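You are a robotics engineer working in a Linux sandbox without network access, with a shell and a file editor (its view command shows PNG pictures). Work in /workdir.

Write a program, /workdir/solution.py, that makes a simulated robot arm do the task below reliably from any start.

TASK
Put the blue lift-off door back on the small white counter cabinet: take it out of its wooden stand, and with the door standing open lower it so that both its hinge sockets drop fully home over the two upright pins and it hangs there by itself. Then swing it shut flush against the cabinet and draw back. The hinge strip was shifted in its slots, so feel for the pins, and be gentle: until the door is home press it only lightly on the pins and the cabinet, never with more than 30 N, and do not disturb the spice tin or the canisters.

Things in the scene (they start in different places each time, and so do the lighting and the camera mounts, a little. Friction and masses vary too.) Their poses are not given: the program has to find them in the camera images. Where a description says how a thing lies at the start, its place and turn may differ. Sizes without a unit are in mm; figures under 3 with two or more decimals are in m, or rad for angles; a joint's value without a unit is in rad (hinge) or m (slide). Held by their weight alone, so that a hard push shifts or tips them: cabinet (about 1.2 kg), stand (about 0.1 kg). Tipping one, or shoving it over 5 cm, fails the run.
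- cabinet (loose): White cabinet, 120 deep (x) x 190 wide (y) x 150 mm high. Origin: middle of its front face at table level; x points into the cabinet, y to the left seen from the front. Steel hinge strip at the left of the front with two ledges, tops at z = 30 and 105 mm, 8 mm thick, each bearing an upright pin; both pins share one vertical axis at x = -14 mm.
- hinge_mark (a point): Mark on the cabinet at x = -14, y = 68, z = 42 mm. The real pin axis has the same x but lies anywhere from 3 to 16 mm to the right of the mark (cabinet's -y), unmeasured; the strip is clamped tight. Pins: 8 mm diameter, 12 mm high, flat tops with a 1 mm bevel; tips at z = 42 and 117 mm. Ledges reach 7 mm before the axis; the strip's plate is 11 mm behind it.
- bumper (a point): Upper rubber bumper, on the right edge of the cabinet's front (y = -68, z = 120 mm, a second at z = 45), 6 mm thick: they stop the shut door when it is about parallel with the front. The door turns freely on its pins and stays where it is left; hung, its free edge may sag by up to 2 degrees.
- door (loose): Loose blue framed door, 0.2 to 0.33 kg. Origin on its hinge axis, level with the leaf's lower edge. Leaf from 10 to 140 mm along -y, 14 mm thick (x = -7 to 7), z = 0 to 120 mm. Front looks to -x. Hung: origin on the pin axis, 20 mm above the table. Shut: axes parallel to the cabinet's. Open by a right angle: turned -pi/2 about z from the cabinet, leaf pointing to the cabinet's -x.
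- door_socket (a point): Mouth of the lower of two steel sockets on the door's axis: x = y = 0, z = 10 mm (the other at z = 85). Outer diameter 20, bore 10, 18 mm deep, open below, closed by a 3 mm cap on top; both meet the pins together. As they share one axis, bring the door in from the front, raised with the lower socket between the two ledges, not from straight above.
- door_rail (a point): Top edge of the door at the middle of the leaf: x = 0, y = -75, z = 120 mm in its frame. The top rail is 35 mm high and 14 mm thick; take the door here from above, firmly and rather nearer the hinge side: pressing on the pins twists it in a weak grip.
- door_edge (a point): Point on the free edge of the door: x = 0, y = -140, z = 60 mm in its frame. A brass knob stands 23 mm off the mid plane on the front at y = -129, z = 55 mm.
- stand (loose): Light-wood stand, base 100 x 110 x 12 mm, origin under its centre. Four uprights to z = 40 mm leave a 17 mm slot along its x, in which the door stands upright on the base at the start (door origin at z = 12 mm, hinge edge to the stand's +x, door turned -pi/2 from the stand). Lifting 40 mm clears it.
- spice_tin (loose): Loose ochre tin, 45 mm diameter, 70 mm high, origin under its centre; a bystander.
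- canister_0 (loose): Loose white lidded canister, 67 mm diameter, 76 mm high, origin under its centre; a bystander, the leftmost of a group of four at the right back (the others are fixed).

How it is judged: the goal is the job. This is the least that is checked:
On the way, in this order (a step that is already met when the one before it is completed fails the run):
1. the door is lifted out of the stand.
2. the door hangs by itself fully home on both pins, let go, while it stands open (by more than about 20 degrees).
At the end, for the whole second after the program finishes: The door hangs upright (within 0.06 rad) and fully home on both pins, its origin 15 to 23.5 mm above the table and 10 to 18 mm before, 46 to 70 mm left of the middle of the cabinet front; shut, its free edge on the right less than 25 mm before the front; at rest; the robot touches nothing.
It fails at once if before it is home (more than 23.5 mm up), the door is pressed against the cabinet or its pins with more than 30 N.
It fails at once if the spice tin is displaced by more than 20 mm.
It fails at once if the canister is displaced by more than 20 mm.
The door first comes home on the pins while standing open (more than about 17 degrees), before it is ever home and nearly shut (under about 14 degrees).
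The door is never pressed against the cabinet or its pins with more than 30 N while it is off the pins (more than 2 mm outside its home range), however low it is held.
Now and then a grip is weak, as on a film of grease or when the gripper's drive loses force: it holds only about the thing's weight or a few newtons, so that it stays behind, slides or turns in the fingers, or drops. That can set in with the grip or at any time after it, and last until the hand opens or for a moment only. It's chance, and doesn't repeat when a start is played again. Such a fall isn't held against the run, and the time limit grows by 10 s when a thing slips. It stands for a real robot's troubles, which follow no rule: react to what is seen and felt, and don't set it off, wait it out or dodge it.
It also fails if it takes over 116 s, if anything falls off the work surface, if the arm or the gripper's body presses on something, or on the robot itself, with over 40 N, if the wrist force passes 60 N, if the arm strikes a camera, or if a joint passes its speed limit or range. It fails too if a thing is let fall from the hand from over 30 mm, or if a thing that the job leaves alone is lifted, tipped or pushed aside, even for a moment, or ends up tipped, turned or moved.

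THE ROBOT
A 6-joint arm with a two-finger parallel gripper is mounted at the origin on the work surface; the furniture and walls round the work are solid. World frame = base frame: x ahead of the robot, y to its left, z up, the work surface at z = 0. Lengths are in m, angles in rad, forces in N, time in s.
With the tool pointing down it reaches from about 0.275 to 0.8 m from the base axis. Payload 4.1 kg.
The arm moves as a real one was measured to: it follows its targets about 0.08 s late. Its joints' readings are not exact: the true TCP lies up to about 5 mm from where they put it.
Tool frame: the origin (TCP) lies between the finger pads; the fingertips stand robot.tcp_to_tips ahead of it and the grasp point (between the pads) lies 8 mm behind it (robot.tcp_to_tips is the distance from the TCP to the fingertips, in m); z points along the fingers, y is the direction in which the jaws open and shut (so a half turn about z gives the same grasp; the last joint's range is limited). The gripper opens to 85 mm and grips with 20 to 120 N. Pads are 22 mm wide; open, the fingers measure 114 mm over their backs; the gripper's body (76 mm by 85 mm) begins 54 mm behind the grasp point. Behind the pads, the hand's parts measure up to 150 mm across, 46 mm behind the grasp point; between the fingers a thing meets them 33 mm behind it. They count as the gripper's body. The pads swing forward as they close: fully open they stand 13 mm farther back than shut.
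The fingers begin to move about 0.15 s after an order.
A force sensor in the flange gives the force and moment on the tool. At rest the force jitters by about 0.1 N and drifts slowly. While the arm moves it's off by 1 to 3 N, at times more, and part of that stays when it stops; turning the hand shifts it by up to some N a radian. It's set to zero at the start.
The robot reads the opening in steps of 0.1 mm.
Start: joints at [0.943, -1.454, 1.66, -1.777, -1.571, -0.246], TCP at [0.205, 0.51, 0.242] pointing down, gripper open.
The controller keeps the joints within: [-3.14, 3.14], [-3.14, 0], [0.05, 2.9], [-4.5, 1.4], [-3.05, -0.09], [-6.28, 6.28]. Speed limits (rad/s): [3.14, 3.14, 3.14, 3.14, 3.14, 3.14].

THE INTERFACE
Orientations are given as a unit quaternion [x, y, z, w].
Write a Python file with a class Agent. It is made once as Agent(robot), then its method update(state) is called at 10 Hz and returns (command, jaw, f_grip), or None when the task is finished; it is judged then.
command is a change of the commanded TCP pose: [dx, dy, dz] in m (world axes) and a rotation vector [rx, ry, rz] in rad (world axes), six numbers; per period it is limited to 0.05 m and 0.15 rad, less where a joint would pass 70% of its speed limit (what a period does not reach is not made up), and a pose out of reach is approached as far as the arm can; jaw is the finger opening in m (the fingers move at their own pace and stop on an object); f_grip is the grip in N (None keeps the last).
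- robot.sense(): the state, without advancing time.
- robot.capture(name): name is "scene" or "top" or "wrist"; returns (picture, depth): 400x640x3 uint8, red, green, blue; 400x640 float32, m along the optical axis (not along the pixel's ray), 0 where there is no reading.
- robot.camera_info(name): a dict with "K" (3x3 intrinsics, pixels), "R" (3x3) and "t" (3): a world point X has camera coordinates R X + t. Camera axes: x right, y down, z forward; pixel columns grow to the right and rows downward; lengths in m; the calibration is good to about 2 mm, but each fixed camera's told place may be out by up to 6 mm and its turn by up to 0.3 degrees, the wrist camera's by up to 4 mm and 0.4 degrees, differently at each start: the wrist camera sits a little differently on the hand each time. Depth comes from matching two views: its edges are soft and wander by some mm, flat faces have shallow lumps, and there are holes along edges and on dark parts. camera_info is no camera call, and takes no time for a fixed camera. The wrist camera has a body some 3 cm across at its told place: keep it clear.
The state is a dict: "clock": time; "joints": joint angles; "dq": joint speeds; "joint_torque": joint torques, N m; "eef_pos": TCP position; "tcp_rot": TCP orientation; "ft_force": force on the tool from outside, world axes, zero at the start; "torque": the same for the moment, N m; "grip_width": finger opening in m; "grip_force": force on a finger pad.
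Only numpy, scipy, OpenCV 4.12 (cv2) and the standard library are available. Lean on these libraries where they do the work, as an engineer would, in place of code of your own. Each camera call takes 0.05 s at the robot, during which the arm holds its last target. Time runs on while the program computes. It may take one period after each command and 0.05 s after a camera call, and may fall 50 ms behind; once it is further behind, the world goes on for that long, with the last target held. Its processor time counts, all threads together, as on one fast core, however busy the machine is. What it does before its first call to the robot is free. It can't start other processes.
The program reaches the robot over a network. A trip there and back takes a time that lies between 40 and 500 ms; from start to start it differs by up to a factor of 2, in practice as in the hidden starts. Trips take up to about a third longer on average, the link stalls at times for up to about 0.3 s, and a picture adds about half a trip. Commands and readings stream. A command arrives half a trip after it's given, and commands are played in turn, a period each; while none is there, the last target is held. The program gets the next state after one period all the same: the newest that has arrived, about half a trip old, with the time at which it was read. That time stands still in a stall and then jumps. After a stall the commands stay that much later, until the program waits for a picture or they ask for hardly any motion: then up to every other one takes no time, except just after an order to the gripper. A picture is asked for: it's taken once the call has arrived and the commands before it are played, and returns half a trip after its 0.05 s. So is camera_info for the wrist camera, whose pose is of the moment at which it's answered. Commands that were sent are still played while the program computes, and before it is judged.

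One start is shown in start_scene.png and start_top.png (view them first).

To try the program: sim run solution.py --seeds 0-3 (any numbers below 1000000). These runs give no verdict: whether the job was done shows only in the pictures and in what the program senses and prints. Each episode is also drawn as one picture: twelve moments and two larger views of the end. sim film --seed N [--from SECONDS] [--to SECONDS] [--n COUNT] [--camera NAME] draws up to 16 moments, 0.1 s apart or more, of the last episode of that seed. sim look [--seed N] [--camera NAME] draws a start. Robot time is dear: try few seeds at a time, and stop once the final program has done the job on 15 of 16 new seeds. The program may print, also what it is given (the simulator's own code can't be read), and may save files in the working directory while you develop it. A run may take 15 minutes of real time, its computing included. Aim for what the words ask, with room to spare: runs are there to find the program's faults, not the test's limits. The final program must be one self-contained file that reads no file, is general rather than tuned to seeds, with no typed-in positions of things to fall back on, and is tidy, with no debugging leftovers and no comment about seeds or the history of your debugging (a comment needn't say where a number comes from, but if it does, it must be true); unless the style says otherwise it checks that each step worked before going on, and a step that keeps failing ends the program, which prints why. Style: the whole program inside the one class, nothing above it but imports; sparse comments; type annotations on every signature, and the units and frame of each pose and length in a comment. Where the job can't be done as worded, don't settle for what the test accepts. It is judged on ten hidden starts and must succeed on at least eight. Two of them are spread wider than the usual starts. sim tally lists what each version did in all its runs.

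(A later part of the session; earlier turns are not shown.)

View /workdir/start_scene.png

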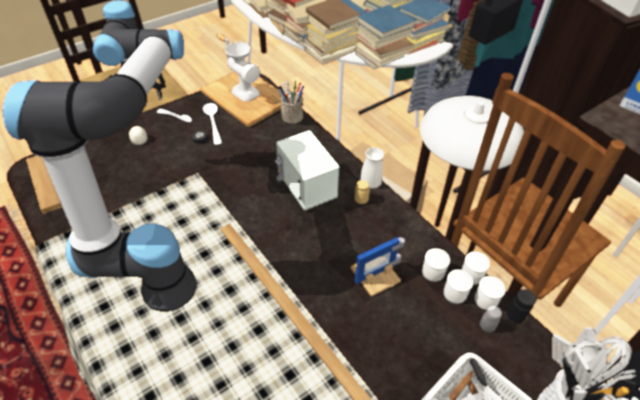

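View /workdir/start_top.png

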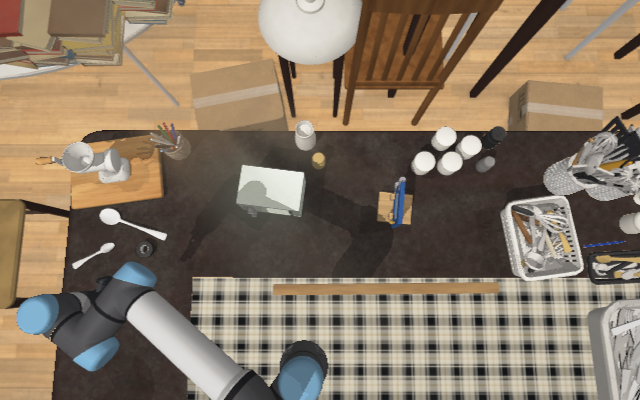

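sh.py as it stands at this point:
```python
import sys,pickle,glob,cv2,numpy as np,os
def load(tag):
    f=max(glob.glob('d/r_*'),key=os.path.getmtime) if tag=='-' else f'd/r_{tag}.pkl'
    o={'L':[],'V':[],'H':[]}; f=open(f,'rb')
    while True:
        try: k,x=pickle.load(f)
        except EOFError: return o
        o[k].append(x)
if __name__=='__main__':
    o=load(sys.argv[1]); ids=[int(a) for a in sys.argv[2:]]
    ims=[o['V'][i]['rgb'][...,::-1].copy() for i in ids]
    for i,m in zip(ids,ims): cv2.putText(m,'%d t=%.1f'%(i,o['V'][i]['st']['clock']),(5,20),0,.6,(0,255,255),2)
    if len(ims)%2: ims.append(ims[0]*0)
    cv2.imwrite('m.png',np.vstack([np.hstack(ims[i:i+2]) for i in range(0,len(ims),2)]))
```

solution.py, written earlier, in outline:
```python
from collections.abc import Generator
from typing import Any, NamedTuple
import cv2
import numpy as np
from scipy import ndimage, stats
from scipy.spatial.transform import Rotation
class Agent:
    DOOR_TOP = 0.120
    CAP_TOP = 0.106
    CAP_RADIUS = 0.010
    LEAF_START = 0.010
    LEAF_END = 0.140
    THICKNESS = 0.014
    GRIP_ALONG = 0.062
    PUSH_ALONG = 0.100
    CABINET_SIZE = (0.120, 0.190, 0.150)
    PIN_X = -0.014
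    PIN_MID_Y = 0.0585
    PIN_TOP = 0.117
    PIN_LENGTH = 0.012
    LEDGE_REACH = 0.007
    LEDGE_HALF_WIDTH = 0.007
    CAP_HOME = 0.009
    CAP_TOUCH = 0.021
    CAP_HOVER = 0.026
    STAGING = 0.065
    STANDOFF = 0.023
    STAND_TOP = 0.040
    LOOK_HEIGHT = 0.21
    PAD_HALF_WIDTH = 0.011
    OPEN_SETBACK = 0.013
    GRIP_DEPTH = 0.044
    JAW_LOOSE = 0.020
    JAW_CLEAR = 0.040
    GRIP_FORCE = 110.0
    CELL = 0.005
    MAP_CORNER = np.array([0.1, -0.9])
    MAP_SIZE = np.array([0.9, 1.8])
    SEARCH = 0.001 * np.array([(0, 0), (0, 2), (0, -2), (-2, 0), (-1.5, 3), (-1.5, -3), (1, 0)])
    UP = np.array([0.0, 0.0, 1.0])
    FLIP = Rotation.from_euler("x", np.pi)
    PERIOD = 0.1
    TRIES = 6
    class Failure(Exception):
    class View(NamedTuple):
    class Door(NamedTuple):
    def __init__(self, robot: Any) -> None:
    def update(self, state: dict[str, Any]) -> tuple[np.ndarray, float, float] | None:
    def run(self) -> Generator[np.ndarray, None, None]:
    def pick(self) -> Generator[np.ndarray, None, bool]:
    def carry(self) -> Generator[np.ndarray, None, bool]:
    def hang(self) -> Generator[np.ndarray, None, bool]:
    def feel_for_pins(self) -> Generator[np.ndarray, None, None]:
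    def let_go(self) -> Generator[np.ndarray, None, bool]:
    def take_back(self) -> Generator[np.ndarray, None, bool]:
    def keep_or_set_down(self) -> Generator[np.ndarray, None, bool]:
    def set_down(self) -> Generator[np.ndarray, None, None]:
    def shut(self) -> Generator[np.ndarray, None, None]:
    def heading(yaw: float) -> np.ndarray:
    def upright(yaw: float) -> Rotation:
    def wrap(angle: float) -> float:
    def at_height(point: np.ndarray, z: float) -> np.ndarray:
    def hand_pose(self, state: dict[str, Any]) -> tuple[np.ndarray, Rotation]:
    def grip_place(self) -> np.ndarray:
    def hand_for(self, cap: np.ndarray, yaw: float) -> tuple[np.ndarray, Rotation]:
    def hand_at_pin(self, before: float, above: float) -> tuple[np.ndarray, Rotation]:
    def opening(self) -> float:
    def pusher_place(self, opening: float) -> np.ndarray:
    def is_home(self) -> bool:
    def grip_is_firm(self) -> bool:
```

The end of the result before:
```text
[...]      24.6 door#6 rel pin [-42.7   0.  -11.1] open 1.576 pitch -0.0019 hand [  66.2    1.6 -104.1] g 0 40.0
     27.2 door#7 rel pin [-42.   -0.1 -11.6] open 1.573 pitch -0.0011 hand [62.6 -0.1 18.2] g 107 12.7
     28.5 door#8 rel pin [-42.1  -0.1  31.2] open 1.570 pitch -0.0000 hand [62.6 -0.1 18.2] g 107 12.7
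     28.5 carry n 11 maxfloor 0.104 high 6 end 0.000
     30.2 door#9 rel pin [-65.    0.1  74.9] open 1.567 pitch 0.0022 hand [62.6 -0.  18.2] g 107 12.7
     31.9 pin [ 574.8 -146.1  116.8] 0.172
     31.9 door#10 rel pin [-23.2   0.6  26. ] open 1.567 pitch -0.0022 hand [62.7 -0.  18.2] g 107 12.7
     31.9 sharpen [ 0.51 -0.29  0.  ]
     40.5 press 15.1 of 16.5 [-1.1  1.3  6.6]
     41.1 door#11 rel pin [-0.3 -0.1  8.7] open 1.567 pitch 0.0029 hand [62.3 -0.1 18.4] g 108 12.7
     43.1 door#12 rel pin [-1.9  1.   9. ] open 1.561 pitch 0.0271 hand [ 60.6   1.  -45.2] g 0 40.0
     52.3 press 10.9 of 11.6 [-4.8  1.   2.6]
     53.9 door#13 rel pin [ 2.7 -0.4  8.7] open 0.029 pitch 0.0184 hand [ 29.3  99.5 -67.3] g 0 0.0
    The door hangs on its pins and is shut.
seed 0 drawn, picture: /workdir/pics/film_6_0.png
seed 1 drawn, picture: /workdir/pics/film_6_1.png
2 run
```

```bash
cd /workdir; python3 sh.py 15165965 0 1 2 4 10 13; python3 - <<'E'
from sh import *
for tag,a,b in (('15165923',24.5,27.5),('15165965',38.8,41),('15165965',47,53)):
  o=load(tag); print(tag)
  for st,p,j in o['L']:
    if a<st['clock']<b: print(round(st['clock'],2),(p*1000).round(2),((st['eef_pos']-p)*1000).round(2),st['ft_force'].round(1),st['torque'].round(2))
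E
```

View /workdir/m.png

View /workdir/pics/film_6_1.png

```text
15165923
24.6 [559.15 272.52 108.9 ] [-0.12  0.16  1.  ] [ 5.7 -5.2 -1.9] [ 0.25 -0.28  0.  ]
24.68 [559.15 272.52 108.76] [-0.13  0.16  1.  ] [ 5.2 -5.1 -1.7] [ 0.24 -0.25  0.02]
24.79 [559.15 272.52 108.49] [-0.12  0.16  1.  ] [ 4.8 -5.1 -1.7] [ 0.24 -0.24  0.02]
24.91 [559.15 272.52 108.16] [-0.13  0.17  0.97] [ 4.7 -5.  -1.9] [ 0.25 -0.24  0.02]
25.01 [559.15 272.52 107.98] [-0.12  0.16  1.  ] [ 4.9 -5.3 -1.9] [ 0.23 -0.25  0.02]
25.11 [559.15 272.52 107.76] [-0.13  0.17  1.  ] [ 5.2 -5.2 -2.5] [ 0.25 -0.26  0.01]
25.19 [559.15 272.52 107.61] [-0.12  0.17  1.  ] [ 5.2 -5.  -2.5] [ 0.25 -0.25  0.02]
25.3 [559.15 272.52 107.35] [-0.12  0.17  1.  ] [ 5.  -5.1 -2.2] [ 0.25 -0.25  0.02]
25.41 [559.15 272.52 107.02] [-0.13  0.17  1.  ] [ 5.6 -4.9 -2.2] [ 0.26 -0.28  0.  ]
25.51 [559.15 272.52 106.82] [-0.13  0.17  1.  ] [ 5.4 -5.3 -1.8] [ 0.25 -0.26  0.02]
25.6 [559.15 272.52 106.63] [-0.12  0.16  1.  ] [ 5.4 -5.5 -1.9] [ 0.24 -0.26  0.02]
25.68 [559.15 272.52 106.49] [-0.13  0.17  1.  ] [ 5.3 -5.2 -1.8] [ 0.24 -0.27  0.01]
25.8 [559.15 272.52 106.22] [-0.13  0.17  1.  ] [ 5.  -5.3 -1.4] [ 0.24 -0.27  0.01]
25.88 [559.15 272.52 105.99] [-0.12  0.16  1.  ] [ 5.  -5.  -1.4] [ 0.24 -0.26  0.03]
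25.98 [559.15 272.52 105.81] [-0.09  0.17  1.  ] [ 4.4 -5.6  0.5] [ 0.2  -0.16  0.01]
26.08 [559.15 272.52 106.72] [-0.04  0.19  0.  ] [ 4.1 -5.3  1.8] [ 0.19 -0.11 -0.  ]
26.2 [559.15 272.52 106.72] [ 0.    0.22 -0.08] [ 3.5 -5.7  2.7] [ 0.17 -0.02  0.  ]
26.29 [559.15 272.52 106.72] [ 0.05  0.25 -0.18] [ 3.2 -5.5  3.9] [ 0.19  0.06 -0.02]
26.41 [559.15 272.52 106.72] [ 0.1   0.29 -0.29] [ 2.1 -5.5  5.7] [ 0.2   0.22 -0.  ]
26.92 [559.15 272.52 106.72] [-0.    0.18  0.02] [ 4.8 -5.9 -0.6] [ 0.2  -0.32  0.03]
26.92 [559.15 272.52 106.72] [-0.    0.18  0.02] [ 4.8 -5.9 -0.6] [ 0.2  -0.32  0.03]
27.21 [559.15 272.52 106.72] [-0.01  0.18  0.02] [ 4.7 -5.7 -0.6] [ 0.2  -0.32  0.03]
27.3 [559.15 272.52 106.72] [-0.    0.18  0.02] [ 5.1 -5.7 -0.7] [ 0.2  -0.33  0.03]
27.4 [559.15 272.52 106.72] [-0.01  0.19  0.02] [ 5.3 -5.9 -0.6] [ 0.21 -0.35 -0.  ]
15165965
38.88 [ 513.56 -157.13  109.75] [-0.11  0.06  1.  ] [-3.6 -0.2 -1.8] [-0.02 -0.03  0.01]
38.98 [ 513.56 -157.13  109.45] [-0.12  0.06  1.  ] [-3.4 -0.2 -1.7] [-0.02 -0.03 -0.01]
39.08 [ 513.56 -157.13  109.18] [-0.11  0.07  1.  ] [-3.8 -0.2 -1.8] [-0.02 -0.02 -0.02]
39.18 [ 513.56 -157.13  108.87] [-0.11  0.06  1.  ] [-3.8  0.3 -1.2] [-0.01 -0.03 -0.01]
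39.28 [ 513.56 -157.13  108.57] [-0.11  0.07  1.  ] [-4.   0.  -1.7] [-0.02 -0.03  0.01]
39.38 [ 513.56 -157.13  108.27] [-0.12  0.07  1.  ] [-3.7  0.2 -1.8] [-0.   -0.02  0.  ]
39.49 [ 513.56 -157.13  107.97] [-0.11  0.07  1.  ] [-4.4  0.  -1.8] [-0.02 -0.02 -0.02]
39.58 [ 513.56 -157.13  107.72] [-0.11  0.07  1.  ] [-4.1  0.2 -1.7] [-0.01 -0.02  0.01]
39.68 [ 513.56 -157.13  107.39] [-0.11  0.07  1.  ] [-4.1  0.1 -1.6] [-0.02 -0.03  0.01]
39.77 [ 513.56 -157.13  107.11] [-0.11  0.07  1.  ] [-4.2  0.2 -1.7] [-0.02 -0.03 -0.  ]
39.84 [ 513.56 -157.13  106.92] [-0.11  0.06  1.  ] [-4.5  0.2 -2.2] [-0.03  0.   -0.02]
39.98 [ 513.56 -157.13  106.58] [-0.11  0.07  0.94] [-4.6 -0.1 -2. ] [-0.02 -0.03 -0.02]
40.07 [ 513.56 -157.13  106.3 ] [-0.1   0.06  1.  ] [-4.3 -0.3 -1.1] [-0.02 -0.06 -0.02]
40.18 [ 513.56 -157.13  106.19] [-0.02  0.03  1.  ] [-4.5 -0.2  0.1] [ 0.03 -0.08 -0.  ]
40.27 [ 513.56 -157.13  106.09] [0.04 0.   1.  ] [-5.2 -0.1  1.6] [ 0.1 -0.   0. ]
40.38 [ 513.56 -157.13  106.96] [ 0.12 -0.02  0.  ] [-6.   0.8  4.3] [0.21 0.03 0.04]
40.48 [ 513.56 -157.13  106.96] [ 0.16 -0.05 -0.15] [-7.8  1.2  7.3] [0.37 0.42 0.1 ]
40.58 [ 513.56 -157.13  106.96] [ 0.18 -0.09 -0.21] [-8.5  1.3  9.1] [0.47 0.66 0.13]
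40.67 [ 513.56 -157.13  106.96] [ 0.19 -0.09 -0.24] [-9.1  1.5 10.1] [0.51 0.78 0.14]
15165965
47.02 [ 525.71 -235.66  132.84] [-2.080e+01  1.534e+01  1.000e-02] [-4.4  0.1  0.4] [-0.01  0.01 -0.02]
47.14 [ 530.63 -238.2   132.84] [-20.4   13.13   0.  ] [-4.4  0.4 -0.5] [-0.01  0.02 -0.01]
47.25 [ 535.48 -240.36  132.84] [-20.08  11.34  -0.  ] [-4.7  0.4  0.5] [-0.02  0.02 -0.01]
47.34 [ 540.18 -242.18  132.84] [-20.32  10.08   0.  ] [-4.4 -0.7  0.7] [-0.02  0.01 -0.02]
47.45 [ 544.67 -243.67  132.84] [-19.48   8.34   0.  ] [-5.1  0.   0.7] [-0.02  0.03  0.  ]
47.55 [ 548.9  -244.86  132.84] [-18.79   6.95  -0.  ] [-3.7 -0.5  0.5] [-0.02  0.01 -0.03]
47.63 [ 552.8  -245.79  132.84] [-1.864e+01  6.020e+00 -1.000e-02] [-4.2 -0.5 -0.2] [-0.02  0.01 -0.01]
47.73 [ 556.32 -246.48  132.84] [-1.743e+01  4.790e+00 -1.000e-02] [-4.3  0.8  0.5] [-0.02  0.   -0.  ]
47.83 [ 559.42 -246.98  132.84] [-15.98   3.72   0.  ] [-4.4 -0.1  0.8] [-0.03 -0.   -0.01]
47.94 [ 562.04 -247.33  132.84] [-1.397e+01  2.700e+00  1.000e-02] [-3.7 -0.1  0.5] [-0.02 -0.   -0.  ]
48.04 [ 564.15 -247.56  132.84] [-12.11   1.95  -0.  ] [-3.8  0.2  1. ] [-0.01 -0.02 -0.  ]
48.14 [ 565.7  -247.7   132.84] [-1.007e+01  1.360e+00 -1.000e-02] [-4.1 -0.6 -0.3] [-0.02  0.02 -0.01]
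48.22 [ 566.66 -247.78  132.84] [-8.61  1.01 -0.01] [-3.3 -0.1 -0.1] [-0.01  0.02 -0.01]
48.34 [ 566.98 -247.8   132.84] [-5.47  0.54 -0.01] [-4.1 -0.5  0.6] [-0.01 -0.   -0.  ]
48.44 [ 566.98 -247.8   132.84] [-3.27  0.29 -0.01] [-4.2  0.   0.2] [-0.01 -0.01 -0.01]
48.54 [ 566.98 -247.8   132.84] [-1.62  0.13 -0.02] [-4.  -0.2  0.4] [-0.   -0.01 -0.01]
48.64 [ 566.98 -247.8   132.84] [-0.55  0.04 -0.01] [-4.8 -0.2  0. ] [-0.01  0.01 -0.01]
48.73 [ 566.98 -247.8   132.84] [-0.11  0.01 -0.01] [-4.9 -0.1  0. ] [-0.01  0.01 -0.01]
48.83 [ 567.48 -247.78  132.84] [-0.51 -0.01 -0.01] [-4.6  0.   0.1] [-0.    0.02 -0.  ]
48.94 [ 567.98 -247.76  132.84] [-1.01 -0.03 -0.01] [-4.7 -0.1  0.1] [-0.01  0.02 -0.01]
49.04 [ 568.47 -247.74  132.84] [-1.5  -0.05 -0.01] [-4.5 -0.2  0.2] [-0.    0.02 -0.01]
49.14 [ 568.5  -247.74  132.84] [-1.5  -0.05 -0.01] [-4.7 -0.2  0.4] [ 0.    0.03 -0.  ]
49.25 [ 568.93 -247.73  132.84] [-1.5  -0.05 -0.01] [-4.6  0.2  0.4] [-0.01  0.01  0.01]
49.33 [ 569.34 -247.71  132.84] [-1.5  -0.05 -0.  ] [-4.2 -0.3 -0.2] [-0.02  0.03 -0.01]
49.44 [ 569.84 -247.69  132.84] [-1.49 -0.05 -0.01] [-4.3 -0.5 -0.5] [-0.02  0.02 -0.01]
49.53 [ 569.99 -247.69  132.84] [-1.5  -0.05 -0.01] [-4.  -0.6 -0.2] [-0.01  0.04 -0.02]
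49.64 [ 570.34 -247.67  132.84] [-1.5  -0.06 -0.01] [-4.5 -0.8  0.3] [-0.01  0.01 -0.02]
49.74 [ 570.76 -247.66  132.84] [-1.5  -0.06 -0.  ] [-4.3 -1.4  0.5] [-0.02  0.02 -0.03]
49.84 [ 571.22 -247.64  132.84] [-1.5  -0.06  0.  ] [-4.  -1.2  0.6] [-0.03  0.   -0.02]
49.92 [ 571.41 -247.63  132.84] [-1.5  -0.06 -0.  ] [-4.3 -1.1  0.9] [-0.02  0.01 -0.03]
50.04 [ 571.77 -247.62  132.84] [-1.5  -0.05 -0.01] [-4.7 -0.8  0.6] [-0.02  0.02 -0.02]
50.14 [ 572.17 -247.6   132.84] [-1.5  -0.05 -0.01] [-4.7 -0.8  1. ] [-0.01  0.02 -0.02]
50.24 [ 572.61 -247.59  132.84] [-1.5  -0.06 -0.01] [-4.2 -0.8  0.6] [-0.02 -0.   -0.03]
50.32 [ 572.81 -247.58  132.84] [-1.5  -0.05 -0.  ] [-4.8 -0.3  0.7] [-0.    0.02 -0.02]
50.44 [ 573.2  -247.56  132.84] [-1.5  -0.05 -0.  ] [-4.8 -0.4  1.2] [-0.02  0.01 -0.01]
50.54 [ 573.59 -247.55  132.84] [-1.5  -0.05 -0.  ] [-4.4 -0.5  1.4] [-0.01 -0.01 -0.02]
50.64 [ 574.   -247.53  132.84] [-1.5  -0.06 -0.01] [-4.3 -1.   1.2] [-0.02 -0.   -0.02]
50.74 [ 574.27 -247.52  132.84] [-1.5  -0.06 -0.  ] [-4.4 -1.2  1.3] [-0.01  0.01 -0.03]
50.84 [ 574.62 -247.51  132.84] [-1.5  -0.06 -0.01] [-4.2 -0.8  0.8] [-0.01  0.02 -0.02]
50.94 [ 575.01 -247.49  132.84] [-1.5  -0.05 -0.01] [-4.  -0.3  0.9] [-0.01  0.01 -0.02]
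51.04 [ 575.41 -247.48  132.84] [-1.5  -0.05 -0.01] [-4.  -0.1  1.1] [-0.02 -0.   -0.01]
51.12 [ 575.67 -247.47  132.84] [-1.5  -0.06  0.  ] [-3.9 -0.1  0.3] [-0.    0.01 -0.02]
51.23 [ 575.99 -247.46  132.84] [-1.5  -0.06 -0.  ] [-4.3 -0.1  0.3] [-0.01  0.02 -0.  ]
51.34 [ 576.43 -247.44  132.84] [-1.5  -0.06 -0.01] [-4.6 -0.2  0.1] [-0.01  0.03 -0.01]
51.45 [ 576.84 -247.42  132.84] [-1.5  -0.06 -0.  ] [-4.5  0.1  0.1] [-0.01  0.02 -0.01]
51.54 [ 577.11 -247.41  132.84] [-1.5  -0.06 -0.01] [-4.6 -0.2 -0.1] [-0.02  0.03 -0.02]
51.64 [ 577.43 -247.4   132.84] [-1.5  -0.06 -0.01] [-4.6 -0.3 -0. ] [-0.01  0.03 -0.01]
51.74 [ 577.84 -247.39  132.84] [-1.5  -0.05 -0.01] [-4.6 -0.   0. ] [-0.02  0.03 -0.01]
51.85 [ 578.28 -247.37  132.84] [-1.5  -0.06 -0.01] [-4.2 -0.2  0.5] [-0.01  0.01 -0.01]
51.94 [ 578.55 -247.36  132.84] [-1.5  -0.05 -0.01] [-4.4  0.1 -0.1] [-0.02  0.03  0.  ]
52.04 [ 578.56 -247.36  132.84] [-1.19 -0.04 -0.01] [-4.2 -0.3 -0.2] [-0.01  0.03 -0.02]
52.14 [ 578.56 -247.36  132.84] [-0.83 -0.03 -0.01] [-5.9 -0.1  0.9] [0.02 0.41 0.  ]
52.23 [ 577.9  -247.38  132.84] [ 0.   -0.01 -0.03] [-9.5  0.2  2.7] [0.18 1.32 0.02]
52.33 [ 576.67 -247.6   132.84] [ 1.45  0.14 -0.  ] [-9.5 -0.8  2.5] [-0.01  1.37  0.01]
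52.43 [ 573.74 -248.1   132.84] [4.46 0.62 0.  ] [-9.7 -0.5  2.5] [-0.01  1.39  0.01]
52.54 [ 570.24 -248.71  132.84] [7.92 1.2  0.01] [-8.9 -0.7  2.4] [-0.03  1.21  0.01]
52.64 [ 567.31 -249.22  132.84] [10.56  1.7   0.03] [-4.3 -0.7  0.3] [-0.04 -0.01 -0.02]
52.74 [ 566.08 -249.43  132.84] [ 1.07e+01  1.84e+00 -1.00e-02] [-4.2  0.   0.1] [-0.02 -0.03  0.  ]
52.84 [ 566.08 -249.43  139.08] [ 8.13  1.43 -6.29] [-4.1  0.1 -0.1] [-0.01 -0.   -0.01]
52.94 [ 566.08 -249.43  153.96] [  4.84   0.85 -21.14] [-4.   0.1  0.4] [-0.03 -0.01 -0.01]
```

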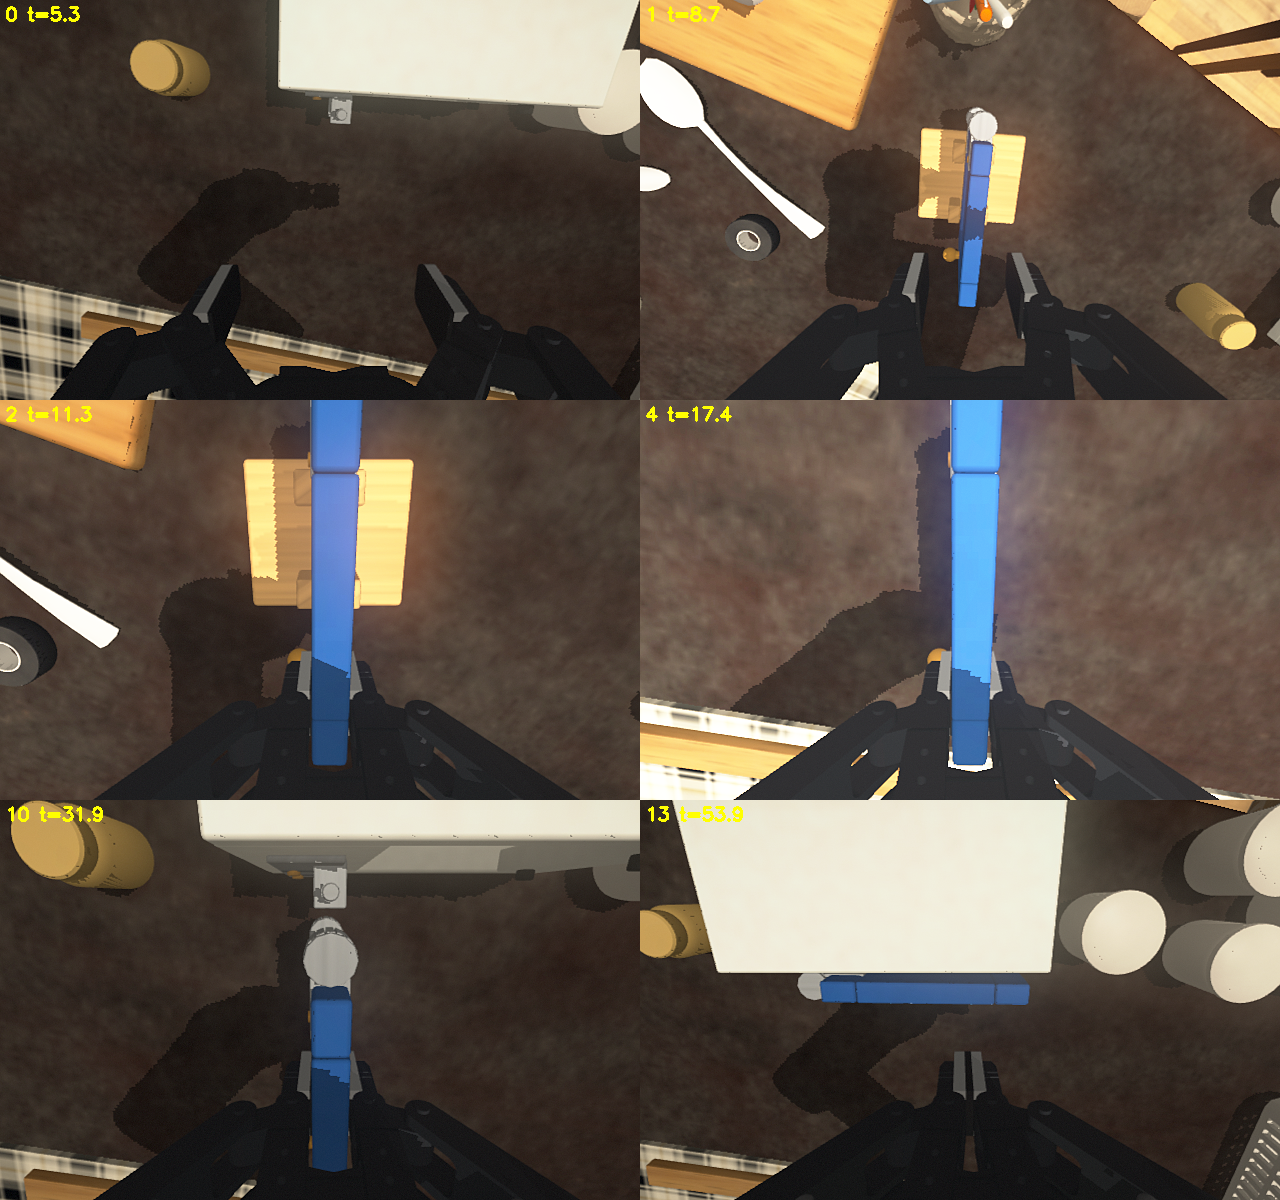

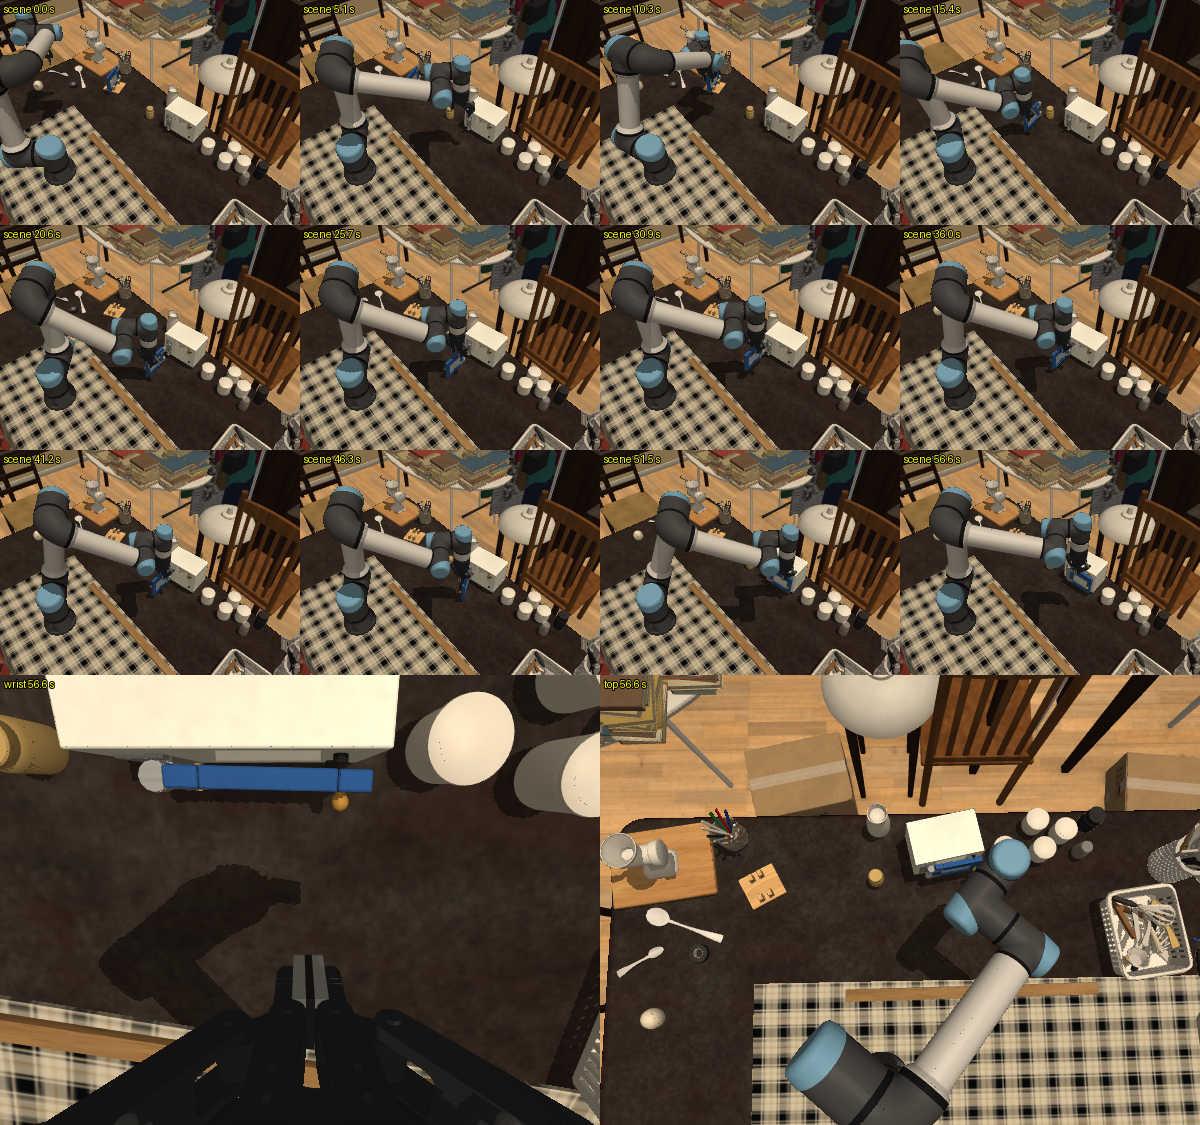

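```bash
cd /workdir; cat > gap.py <<'E'
from sh import *
from solution import Agent
class R: tcp_to_tips=.011
def view(a,V):
    a.state=V['st']; a.pin=V['pin'].copy(); a.cabinet_yaw=V['cy']; a.door=a.Door(*V['door'])
    return a.unproject(V['rgb'],np.nan_to_num(V['z']),V['K'],V['R'],V['t'])
def gap(tag):
    a=Agent(R); V=load(tag)['V'][-1]; v=view(a,V)
    # orthophotos at the heights of cabinet top and door top
    f=a.upright(a.cabinet_yaw); xs=np.arange(.03,-.02,-.0002); ys=np.arange(.045,-.165,-.0002); out=[]
    for z in (.033,.0215):
        P=a.pin+f.apply(np.stack(np.broadcast_arrays(xs[:,None],ys[None],z),-1).reshape(-1,3)); p=(P@v.R.T+v.t)@v.K.T
        m=cv2.remap(v.rgb[...,::-1],(p[:,:2]/p[:,2:]).reshape(len(xs),-1,2).astype(np.float32),None,1)
        for x in (.014,.008,.007,-.007): m[int(round((.03-x)/.0002)),::4]=(0,0,255)
        out.append(m)
    return np.vstack(out)
if __name__=='__main__': cv2.imwrite('m.png',np.vstack([gap(t) for t in sys.argv[1:]]))
E
python3 gap.py 15165923 15165965
```

View /workdir/m.png

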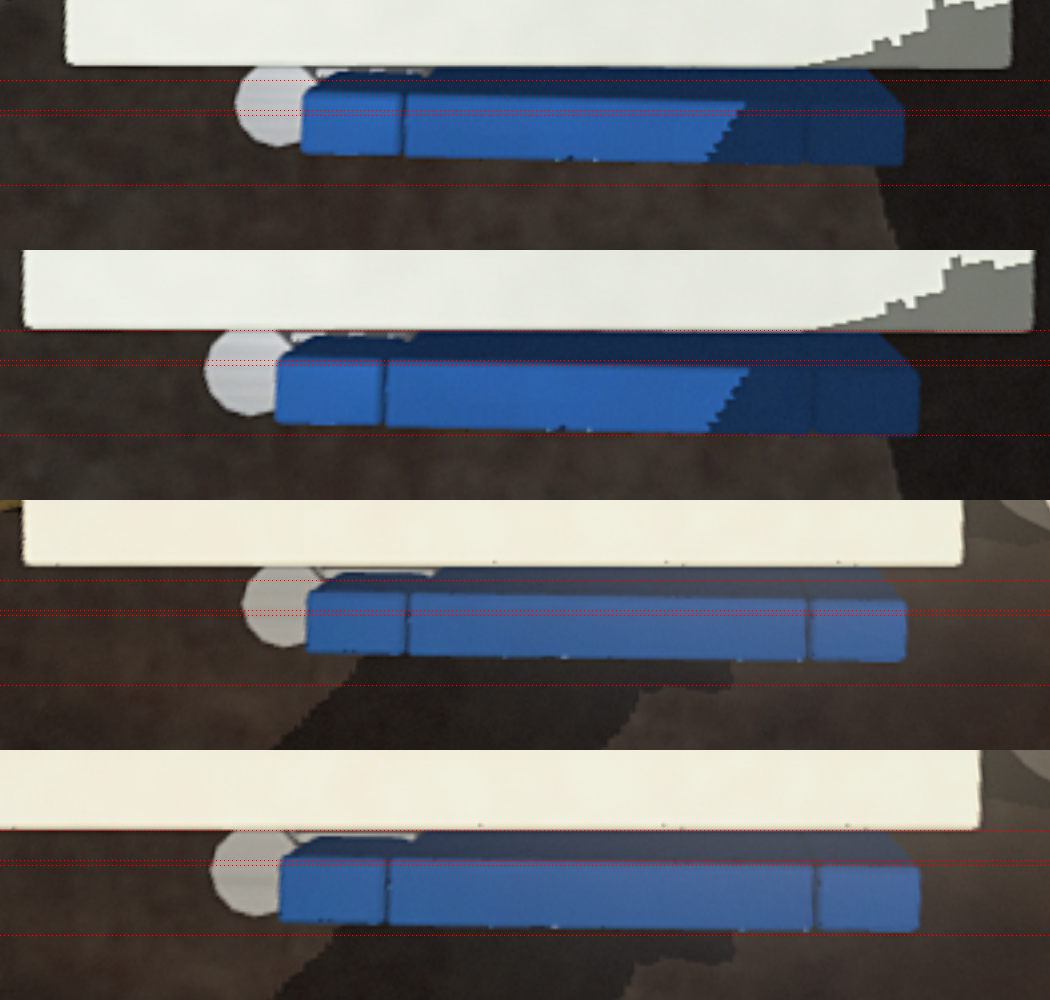

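```bash
cd /workdir; python3 - <<'E'
from gap import *
for tag,ids in (('15165923',(0,5,6,7,8)),('15165965',(0,10,11,12,13))):
  o=load(tag); pin=o['V'][-1]['pin']; cy=o['V'][-1]['cy']
  for i in ids:
    a=Agent(R); v=view(a,o['V'][i]); f=a.upright(cy)
    xs=np.arange(.03,0,-.0001); r=[]
    for y in (0,-.05,-.1):
        P=pin+f.apply(np.c_[xs,xs*0+y,xs*0+.033]); p=(P@v.R.T+v.t)@v.K.T
        g=cv2.remap(v.rgb[...,0].astype(np.float32),(p[:,:2]/p[:,2:])[None].astype(np.float32),None,1)[0]
        r.append(round(xs[np.argmax(g[:-6]-g[6:])+3]*1000,1))
    print(tag,i,r,(f.inv().apply(-v.R.T@v.t-pin)*1000).round())
o=load('15165965'); h=cv2.cvtColor(o['V'][1]['rgb'],cv2.COLOR_RGB2HSV)
print([tuple(int(c) for c in h[r,int(341-(r-150)*.085)]) for r in range(148,300,8)])
E
```

```text
15165923 0 [np.float64(6.8), np.float64(13.8), np.float64(13.5)] [ 19.  -0. 220.]
15165923 5 [np.float64(2.6), np.float64(5.0), np.float64(29.7)] [ -2.   9. 133.]
15165923 6 [np.float64(14.1), np.float64(13.9), np.float64(29.7)] [ 22.   8. 117.]
15165923 7 [np.float64(11.6), np.float64(13.4), np.float64(13.3)] [ 22.   8. 181.]
15165923 8 [np.float64(16.9), np.float64(16.9), np.float64(16.3)] [ 58. -92. 203.]
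15165965 0 [np.float64(13.4), np.float64(13.5), np.float64(13.6)] [ 10.  17. 220.]
15165965 10 [np.float64(13.6), np.float64(13.5), np.float64(29.7)] [ -3.   5. 135.]
15165965 11 [np.float64(14.8), np.float64(13.7), np.float64(29.7)] [ 21.   4. 117.]
15165965 12 [np.float64(13.8), np.float64(13.6), np.float64(13.6)] [ 21.   4. 181.]
15165965 13 [np.float64(16.8), np.float64(16.8), np.float64(16.8)] [ 57. -96. 203.]
[(110, 128, 222), (111, 124, 222), (111, 124, 223), (111, 122, 223), (111, 126, 220), (111, 127, 219), (110, 131, 216), (110, 135, 219), (118, 84, 125), (113, 97, 126), (112, 111, 126), (112, 121, 126), (108, 158, 219), (107, 166, 220), (107, 169, 217), (107, 170, 218), (108, 171, 218), (107, 175, 194), (107, 173, 221)]
```

```bash
cd /workdir; python3 - <<'E'
from gap import *
o=load('15165965'); pin=o['V'][-1]['pin']; cy=o['V'][-1]['cy']; ims=[]
for i in (0,12,13):
    a=Agent(R); v=view(a,o['V'][i]); f=a.upright(cy)
    xs=np.arange(.06,-.1,-.0005); ys=np.arange(.2,-.3,-.0005)
    P=pin+f.apply(np.stack(np.broadcast_arrays(xs[:,None],ys[None],-.117+.07),-1).reshape(-1,3)); p=(P@v.R.T+v.t)@v.K.T
    m=cv2.remap(v.rgb[...,::-1],(p[:,:2]/p[:,2:]).reshape(len(xs),-1,2).astype(np.float32),None,1); m[::20,::4]=(0,0,255); m[::4,::20]=(0,0,255); ims.append(m)
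    q=f.inv().apply(v.points[np.isfinite(v.points[...,0])]-pin); t=q[(abs(q[:,2]-.033)<.006)&(q[:,0]>.02)]
    print(i,'top z',np.median(t[:,2]),'left',np.percentile(t[:,1],99.8),'table',np.median(q[abs(q[:,2]+.117)<.01,2]),v.points.shape, o['V'][i]['st']['eef_pos'],o['V'][i]['st']['dq'].round(3))
cv2.imwrite('m.png',np.vstack(ims))
for st,p,j in o['L']:
    if 43<st['clock']<47.1 or st['clock']>52: print(round(st['clock'],2),(st['eef_pos']*1000).round(1),(p*1000).round(1),st['ft_force'].round(1),st['torque'].round(2))
E
```

View /workdir/m.png

```text
0 top z 0.03343750022433076 left 0.039881951755860436 table -0.11780313397440872 (400, 640, 3) [ 0.5014692  -0.15099177  0.20999542] [ 0.001 -0.    -0.002  0.002  0.     0.   ]
12 top z 0.03319221216452824 left 0.040171843172587124 table -0.11796176363064573 (400, 640, 3) [ 0.51355749 -0.1571242   0.17095452] [-0.001  0.    -0.     0.001 -0.002 -0.   ]
13 top z 0.03304853047765878 left 0.0407110084622114 table -0.11779065337581962 (400, 640, 3) [ 0.56607357 -0.24943689  0.19284904] [-0.001 -0.001  0.     0.001 -0.001 -0.001]
43.23 [ 513.6 -157.1  171. ] [ 500.3 -146.   171.6] [-4.8 -0.1 -0.3] [-0.01  0.02 -0.01]
43.34 [ 513.6 -157.1  171. ] [ 489.2 -136.6  172.2] [-4.9  0.  -0.3] [-0.02  0.01 -0.02]
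43.43 [ 513.4 -157.   171. ] [ 479.9 -128.7  172.6] [-4.2 -0.6 -0.2] [-0.09 -0.08 -0.  ]
43.54 [ 510.  -154.2  171.1] [ 476.  -125.4  172.8] [-3.2 -1.1 -0.3] [-0.14 -0.12 -0.02]
43.65 [ 501.1 -146.6  171.5] [ 476.  -125.4  170.6] [-2.9 -1.3  0.9] [-0.06 -0.05 -0.02]
43.7 [ 495.8 -142.2  171.8] [ 476.  -125.4  164.9] [-3.9 -1.   0.1] [-0.03 -0.01 -0.02]
43.83 [ 483.3 -131.6  172.5] [ 476.  -125.4  157.1] [-3.8  0.3  0.5] [ 0.06  0.09 -0.02]
43.94 [ 477.1 -126.3  172.8] [ 476.  -125.4  148.6] [-5.4 -0.1  0.8] [ 0.07  0.1  -0.01]
44.03 [ 476.2 -125.5  171.3] [ 476.  -125.4  140.8] [-4.4 -0.2  0.8] [ 0.    0.01 -0.  ]
44.14 [ 476.1 -125.5  165.9] [ 476.  -125.4  135.1] [-3.9  0.   0.7] [-0.01 -0.   -0.  ]
44.23 [ 476.1 -125.5  159.8] [ 476.  -125.4  132.8] [-5.  -0.4  0.4] [-0.01  0.01 -0.01]
44.34 [ 476.1 -125.5  150.2] [ 476.  -125.8  132.8] [-4.7 -0.4  0.5] [-0.02  0.   -0.02]
44.44 [ 476.  -125.4  142.3] [ 475.8 -126.7  132.8] [-3.4 -0.4  0.2] [-0.01  0.    0.  ]
44.54 [ 476.  -125.4  136.4] [ 475.5 -128.3  132.8] [-3.8 -1.  -0.7] [-0.02  0.01 -0.01]
44.65 [ 475.9 -125.5  133.2] [ 475.2 -130.4  132.8] [-3.9 -0.1 -0.6] [-0.02  0.01 -0.01]
44.73 [ 475.9 -125.7  132.8] [ 474.8 -133.1  132.8] [-3.8 -0.2 -0.4] [ 0.01  0.01 -0.01]
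44.84 [ 475.8 -126.6  132.8] [ 474.5 -136.3  132.8] [-3.7 -0.4 -0.1] [-0.    0.01 -0.02]
44.91 [ 475.6 -127.5  132.8] [ 474.2 -140.   132.8] [-3.8 -0.6  0.5] [-0.02  0.01 -0.02]
45.04 [ 475.2 -130.1  132.8] [ 474.1 -144.2  132.8] [-4.   0.3 -0. ] [-0.    0.01  0.  ]
45.13 [ 474.9 -132.4  132.8] [ 474.2 -148.8  132.8] [-4.2 -0.2  0.3] [-0.01  0.01 -0.02]
45.24 [ 474.6 -135.8  132.8] [ 474.3 -152.8  132.8] [-4.7  0.4  0.4] [ 0.    0.   -0.01]
45.34 [ 474.3 -139.4  132.8] [ 474.6 -157.2  132.8] [-3.4  0.4  0.2] [-0.01  0.    0.01]
45.44 [ 474.2 -143.5  132.8] [ 475.1 -161.7  132.8] [-4.1  0.3  0.2] [-0.01  0.01 -0.  ]
45.54 [ 474.2 -147.9  132.8] [ 475.9 -166.6  132.8] [-3.7  0.1  0.1] [-0.02 -0.    0.  ]
45.63 [ 474.3 -151.7  132.8] [ 476.9 -171.6  132.8] [-4.5 -0.1 -0.3] [0.   0.02 0.  ]
45.73 [ 474.5 -156.   132.8] [ 478.3 -176.7  132.8] [-4.1 -1.  -0.1] [-0.   -0.   -0.02]
45.84 [ 475.  -160.9  132.8] [ 480.  -182.   132.8] [-4.6 -0.1  0.5] [ 0.01 -0.   -0.01]
45.92 [ 475.6 -164.9  132.8] [ 482.1 -187.3  132.8] [-4.   1.   0.7] [0.01 0.   0.  ]
46.04 [ 476.8 -170.6  132.8] [ 484.5 -192.6  132.8] [-4.2 -0.1  0. ] [ 0.01  0.03 -0.  ]
46.12 [ 477.8 -174.9  132.8] [ 487.3 -197.9  132.8] [-3.4  0.5 -0.3] [ 0.02  0.01 -0.  ]
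46.24 [ 479.7 -181.   132.8] [ 490.5 -203.1  132.8] [-4.5  0.4  0.5] [ 0.03  0.01 -0.01]
46.34 [ 481.7 -186.3  132.8] [ 494.  -208.1  132.8] [-3.9 -0.4 -0.2] [ 0.01  0.01 -0.02]
46.44 [ 484.1 -191.6  132.8] [ 497.9 -213.   132.8] [-4.7  1.3  0.3] [0.02 0.02 0.01]
46.53 [ 486.6 -196.5  132.8] [ 502.  -217.5  132.8] [-4.1  0.1  0.1] [ 0.02  0.03 -0.01]
46.63 [ 489.7 -201.7  132.8] [ 506.5 -221.8  132.8] [-4.4 -0.4 -0.4] [ 0.01  0.03 -0.01]
46.74 [ 493.4 -207.2  132.8] [ 511.1 -225.8  132.8] [-3.7 -0.6  0.1] [ 0.    0.01 -0.01]
46.84 [ 497.2 -212.   132.8] [ 515.9 -229.5  132.8] [-4.   0.2 -0.1] [-0.    0.02 -0.  ]
46.94 [ 501.3 -216.7  132.8] [ 520.8 -232.8  132.8] [-5.1  0.4 -0.1] [ 0.    0.03 -0.02]
47.02 [ 504.9 -220.3  132.8] [ 525.7 -235.7  132.8] [-4.4  0.1  0.4] [-0.01  0.01 -0.02]
52.04 [ 577.4 -247.4  132.8] [ 578.6 -247.4  132.8] [-4.2 -0.3 -0.2] [-0.01  0.03 -0.02]
52.14 [ 577.7 -247.4  132.8] [ 578.6 -247.4  132.8] [-5.9 -0.1  0.9] [0.02 0.41 0.  ]
52.23 [ 577.9 -247.4  132.8] [ 577.9 -247.4  132.8] [-9.5  0.2  2.7] [0.18 1.32 0.02]
52.33 [ 578.1 -247.5  132.8] [ 576.7 -247.6  132.8] [-9.5 -0.8  2.5] [-0.01  1.37  0.01]
52.43 [ 578.2 -247.5  132.8] [ 573.7 -248.1  132.8] [-9.7 -0.5  2.5] [-0.01  1.39  0.01]
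52.54 [ 578.2 -247.5  132.8] [ 570.2 -248.7  132.8] [-8.9 -0.7  2.4] [-0.03  1.21  0.01]
52.64 [ 577.9 -247.5  132.9] [ 567.3 -249.2  132.8] [-4.3 -0.7  0.3] [-0.04 -0.01 -0.02]
52.74 [ 576.8 -247.6  132.8] [ 566.1 -249.4  132.8] [-4.2  0.   0.1] [-0.02 -0.03  0.  ]
52.84 [ 574.2 -248.   132.8] [ 566.1 -249.4  139.1] [-4.1  0.1 -0.1] [-0.01 -0.   -0.01]
52.94 [ 570.9 -248.6  132.8] [ 566.1 -249.4  154. ] [-4.   0.1  0.4] [-0.03 -0.01 -0.01]
53.03 [ 568.2 -249.1  132.8] [ 566.1 -249.4  171.7] [-4.1 -0.2  0.2] [-0.04  0.04 -0.02]
53.14 [ 566.3 -249.3  133.2] [ 566.1 -249.4  186.6] [-4.2  0.2 -0.6] [-0.02  0.03 -0.01]
53.24 [ 565.9 -249.3  138.3] [ 566.1 -249.4  192.8] [-4.1 -0.5 -1.9] [-0.03  0.02 -0.01]
53.34 [ 566.  -249.4  151.2] [ 566.1 -249.4  192.8] [-3.8 -0.7 -0.3] [-0.03  0.   -0.01]
53.44 [ 566.1 -249.5  168.2] [ 566.1 -249.4  192.8] [-4.1 -0.5  0.4] [-0.02  0.02 -0.01]
53.52 [ 566.2 -249.5  180. ] [ 561.7 -250.2  195.8] [-4.6 -0.   0.1] [-0.03  0.02 -0.01]
54.03 [ 566.1 -249.4  192.8] [ 550.8 -252.1  203.2] [-4.6 -0.9  0.2] [-0.03  0.   -0.02]
54.13 [ 566.1 -249.4  192.8] [ 536.5 -254.6  212.8] [-4.6 -0.6  0.2] [-0.03  0.01 -0.03]
54.23 [ 565.4 -249.5  193.2] [ 522.3 -257.   222.5] [-4.1 -0.1 -0.3] [ 0.   -0.06 -0.02]
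54.33 [ 560.7 -250.3  196.1] [ 511.3 -258.9  229.9] [-2.8  0.  -0.7] [-0.   -0.1  -0.01]
54.43 [ 550.4 -252.1  203.2] [ 507.  -259.7  232.8] [-2.7 -0.4  0.2] [-0.   -0.08 -0.02]
54.54 [ 535.6 -254.8  213.4] [ 507.  -259.7  232.8] [-3.7 -0.7 -0.4] [-0.03  0.01 -0.02]
54.59 [ 528.5 -256.   218.3] [ 507.  -259.7  232.8] [-3.4 -0.6  0.2] [-0.03  0.05 -0.03]
54.73 [ 512.6 -258.8  229.3] [ 507.  -259.7  232.8] [-4.7 -0.9 -0.1] [-0.04  0.14 -0.02]
54.83 [ 508.  -259.6  232.5] [ 507.  -259.7  232.8] [-4.7 -0.8  0.7] [-0.03  0.1  -0.01]
54.92 [ 507.  -259.7  233. ] [ 507.  -259.7  232.8] [-4.1  0.5 -0.1] [-0.02  0.01 -0.01]
55.04 [ 506.9 -259.7  232.9] [ 507.  -259.7  232.8] [-3.7  0.6 -0.2] [-0.01  0.01  0.01]
```

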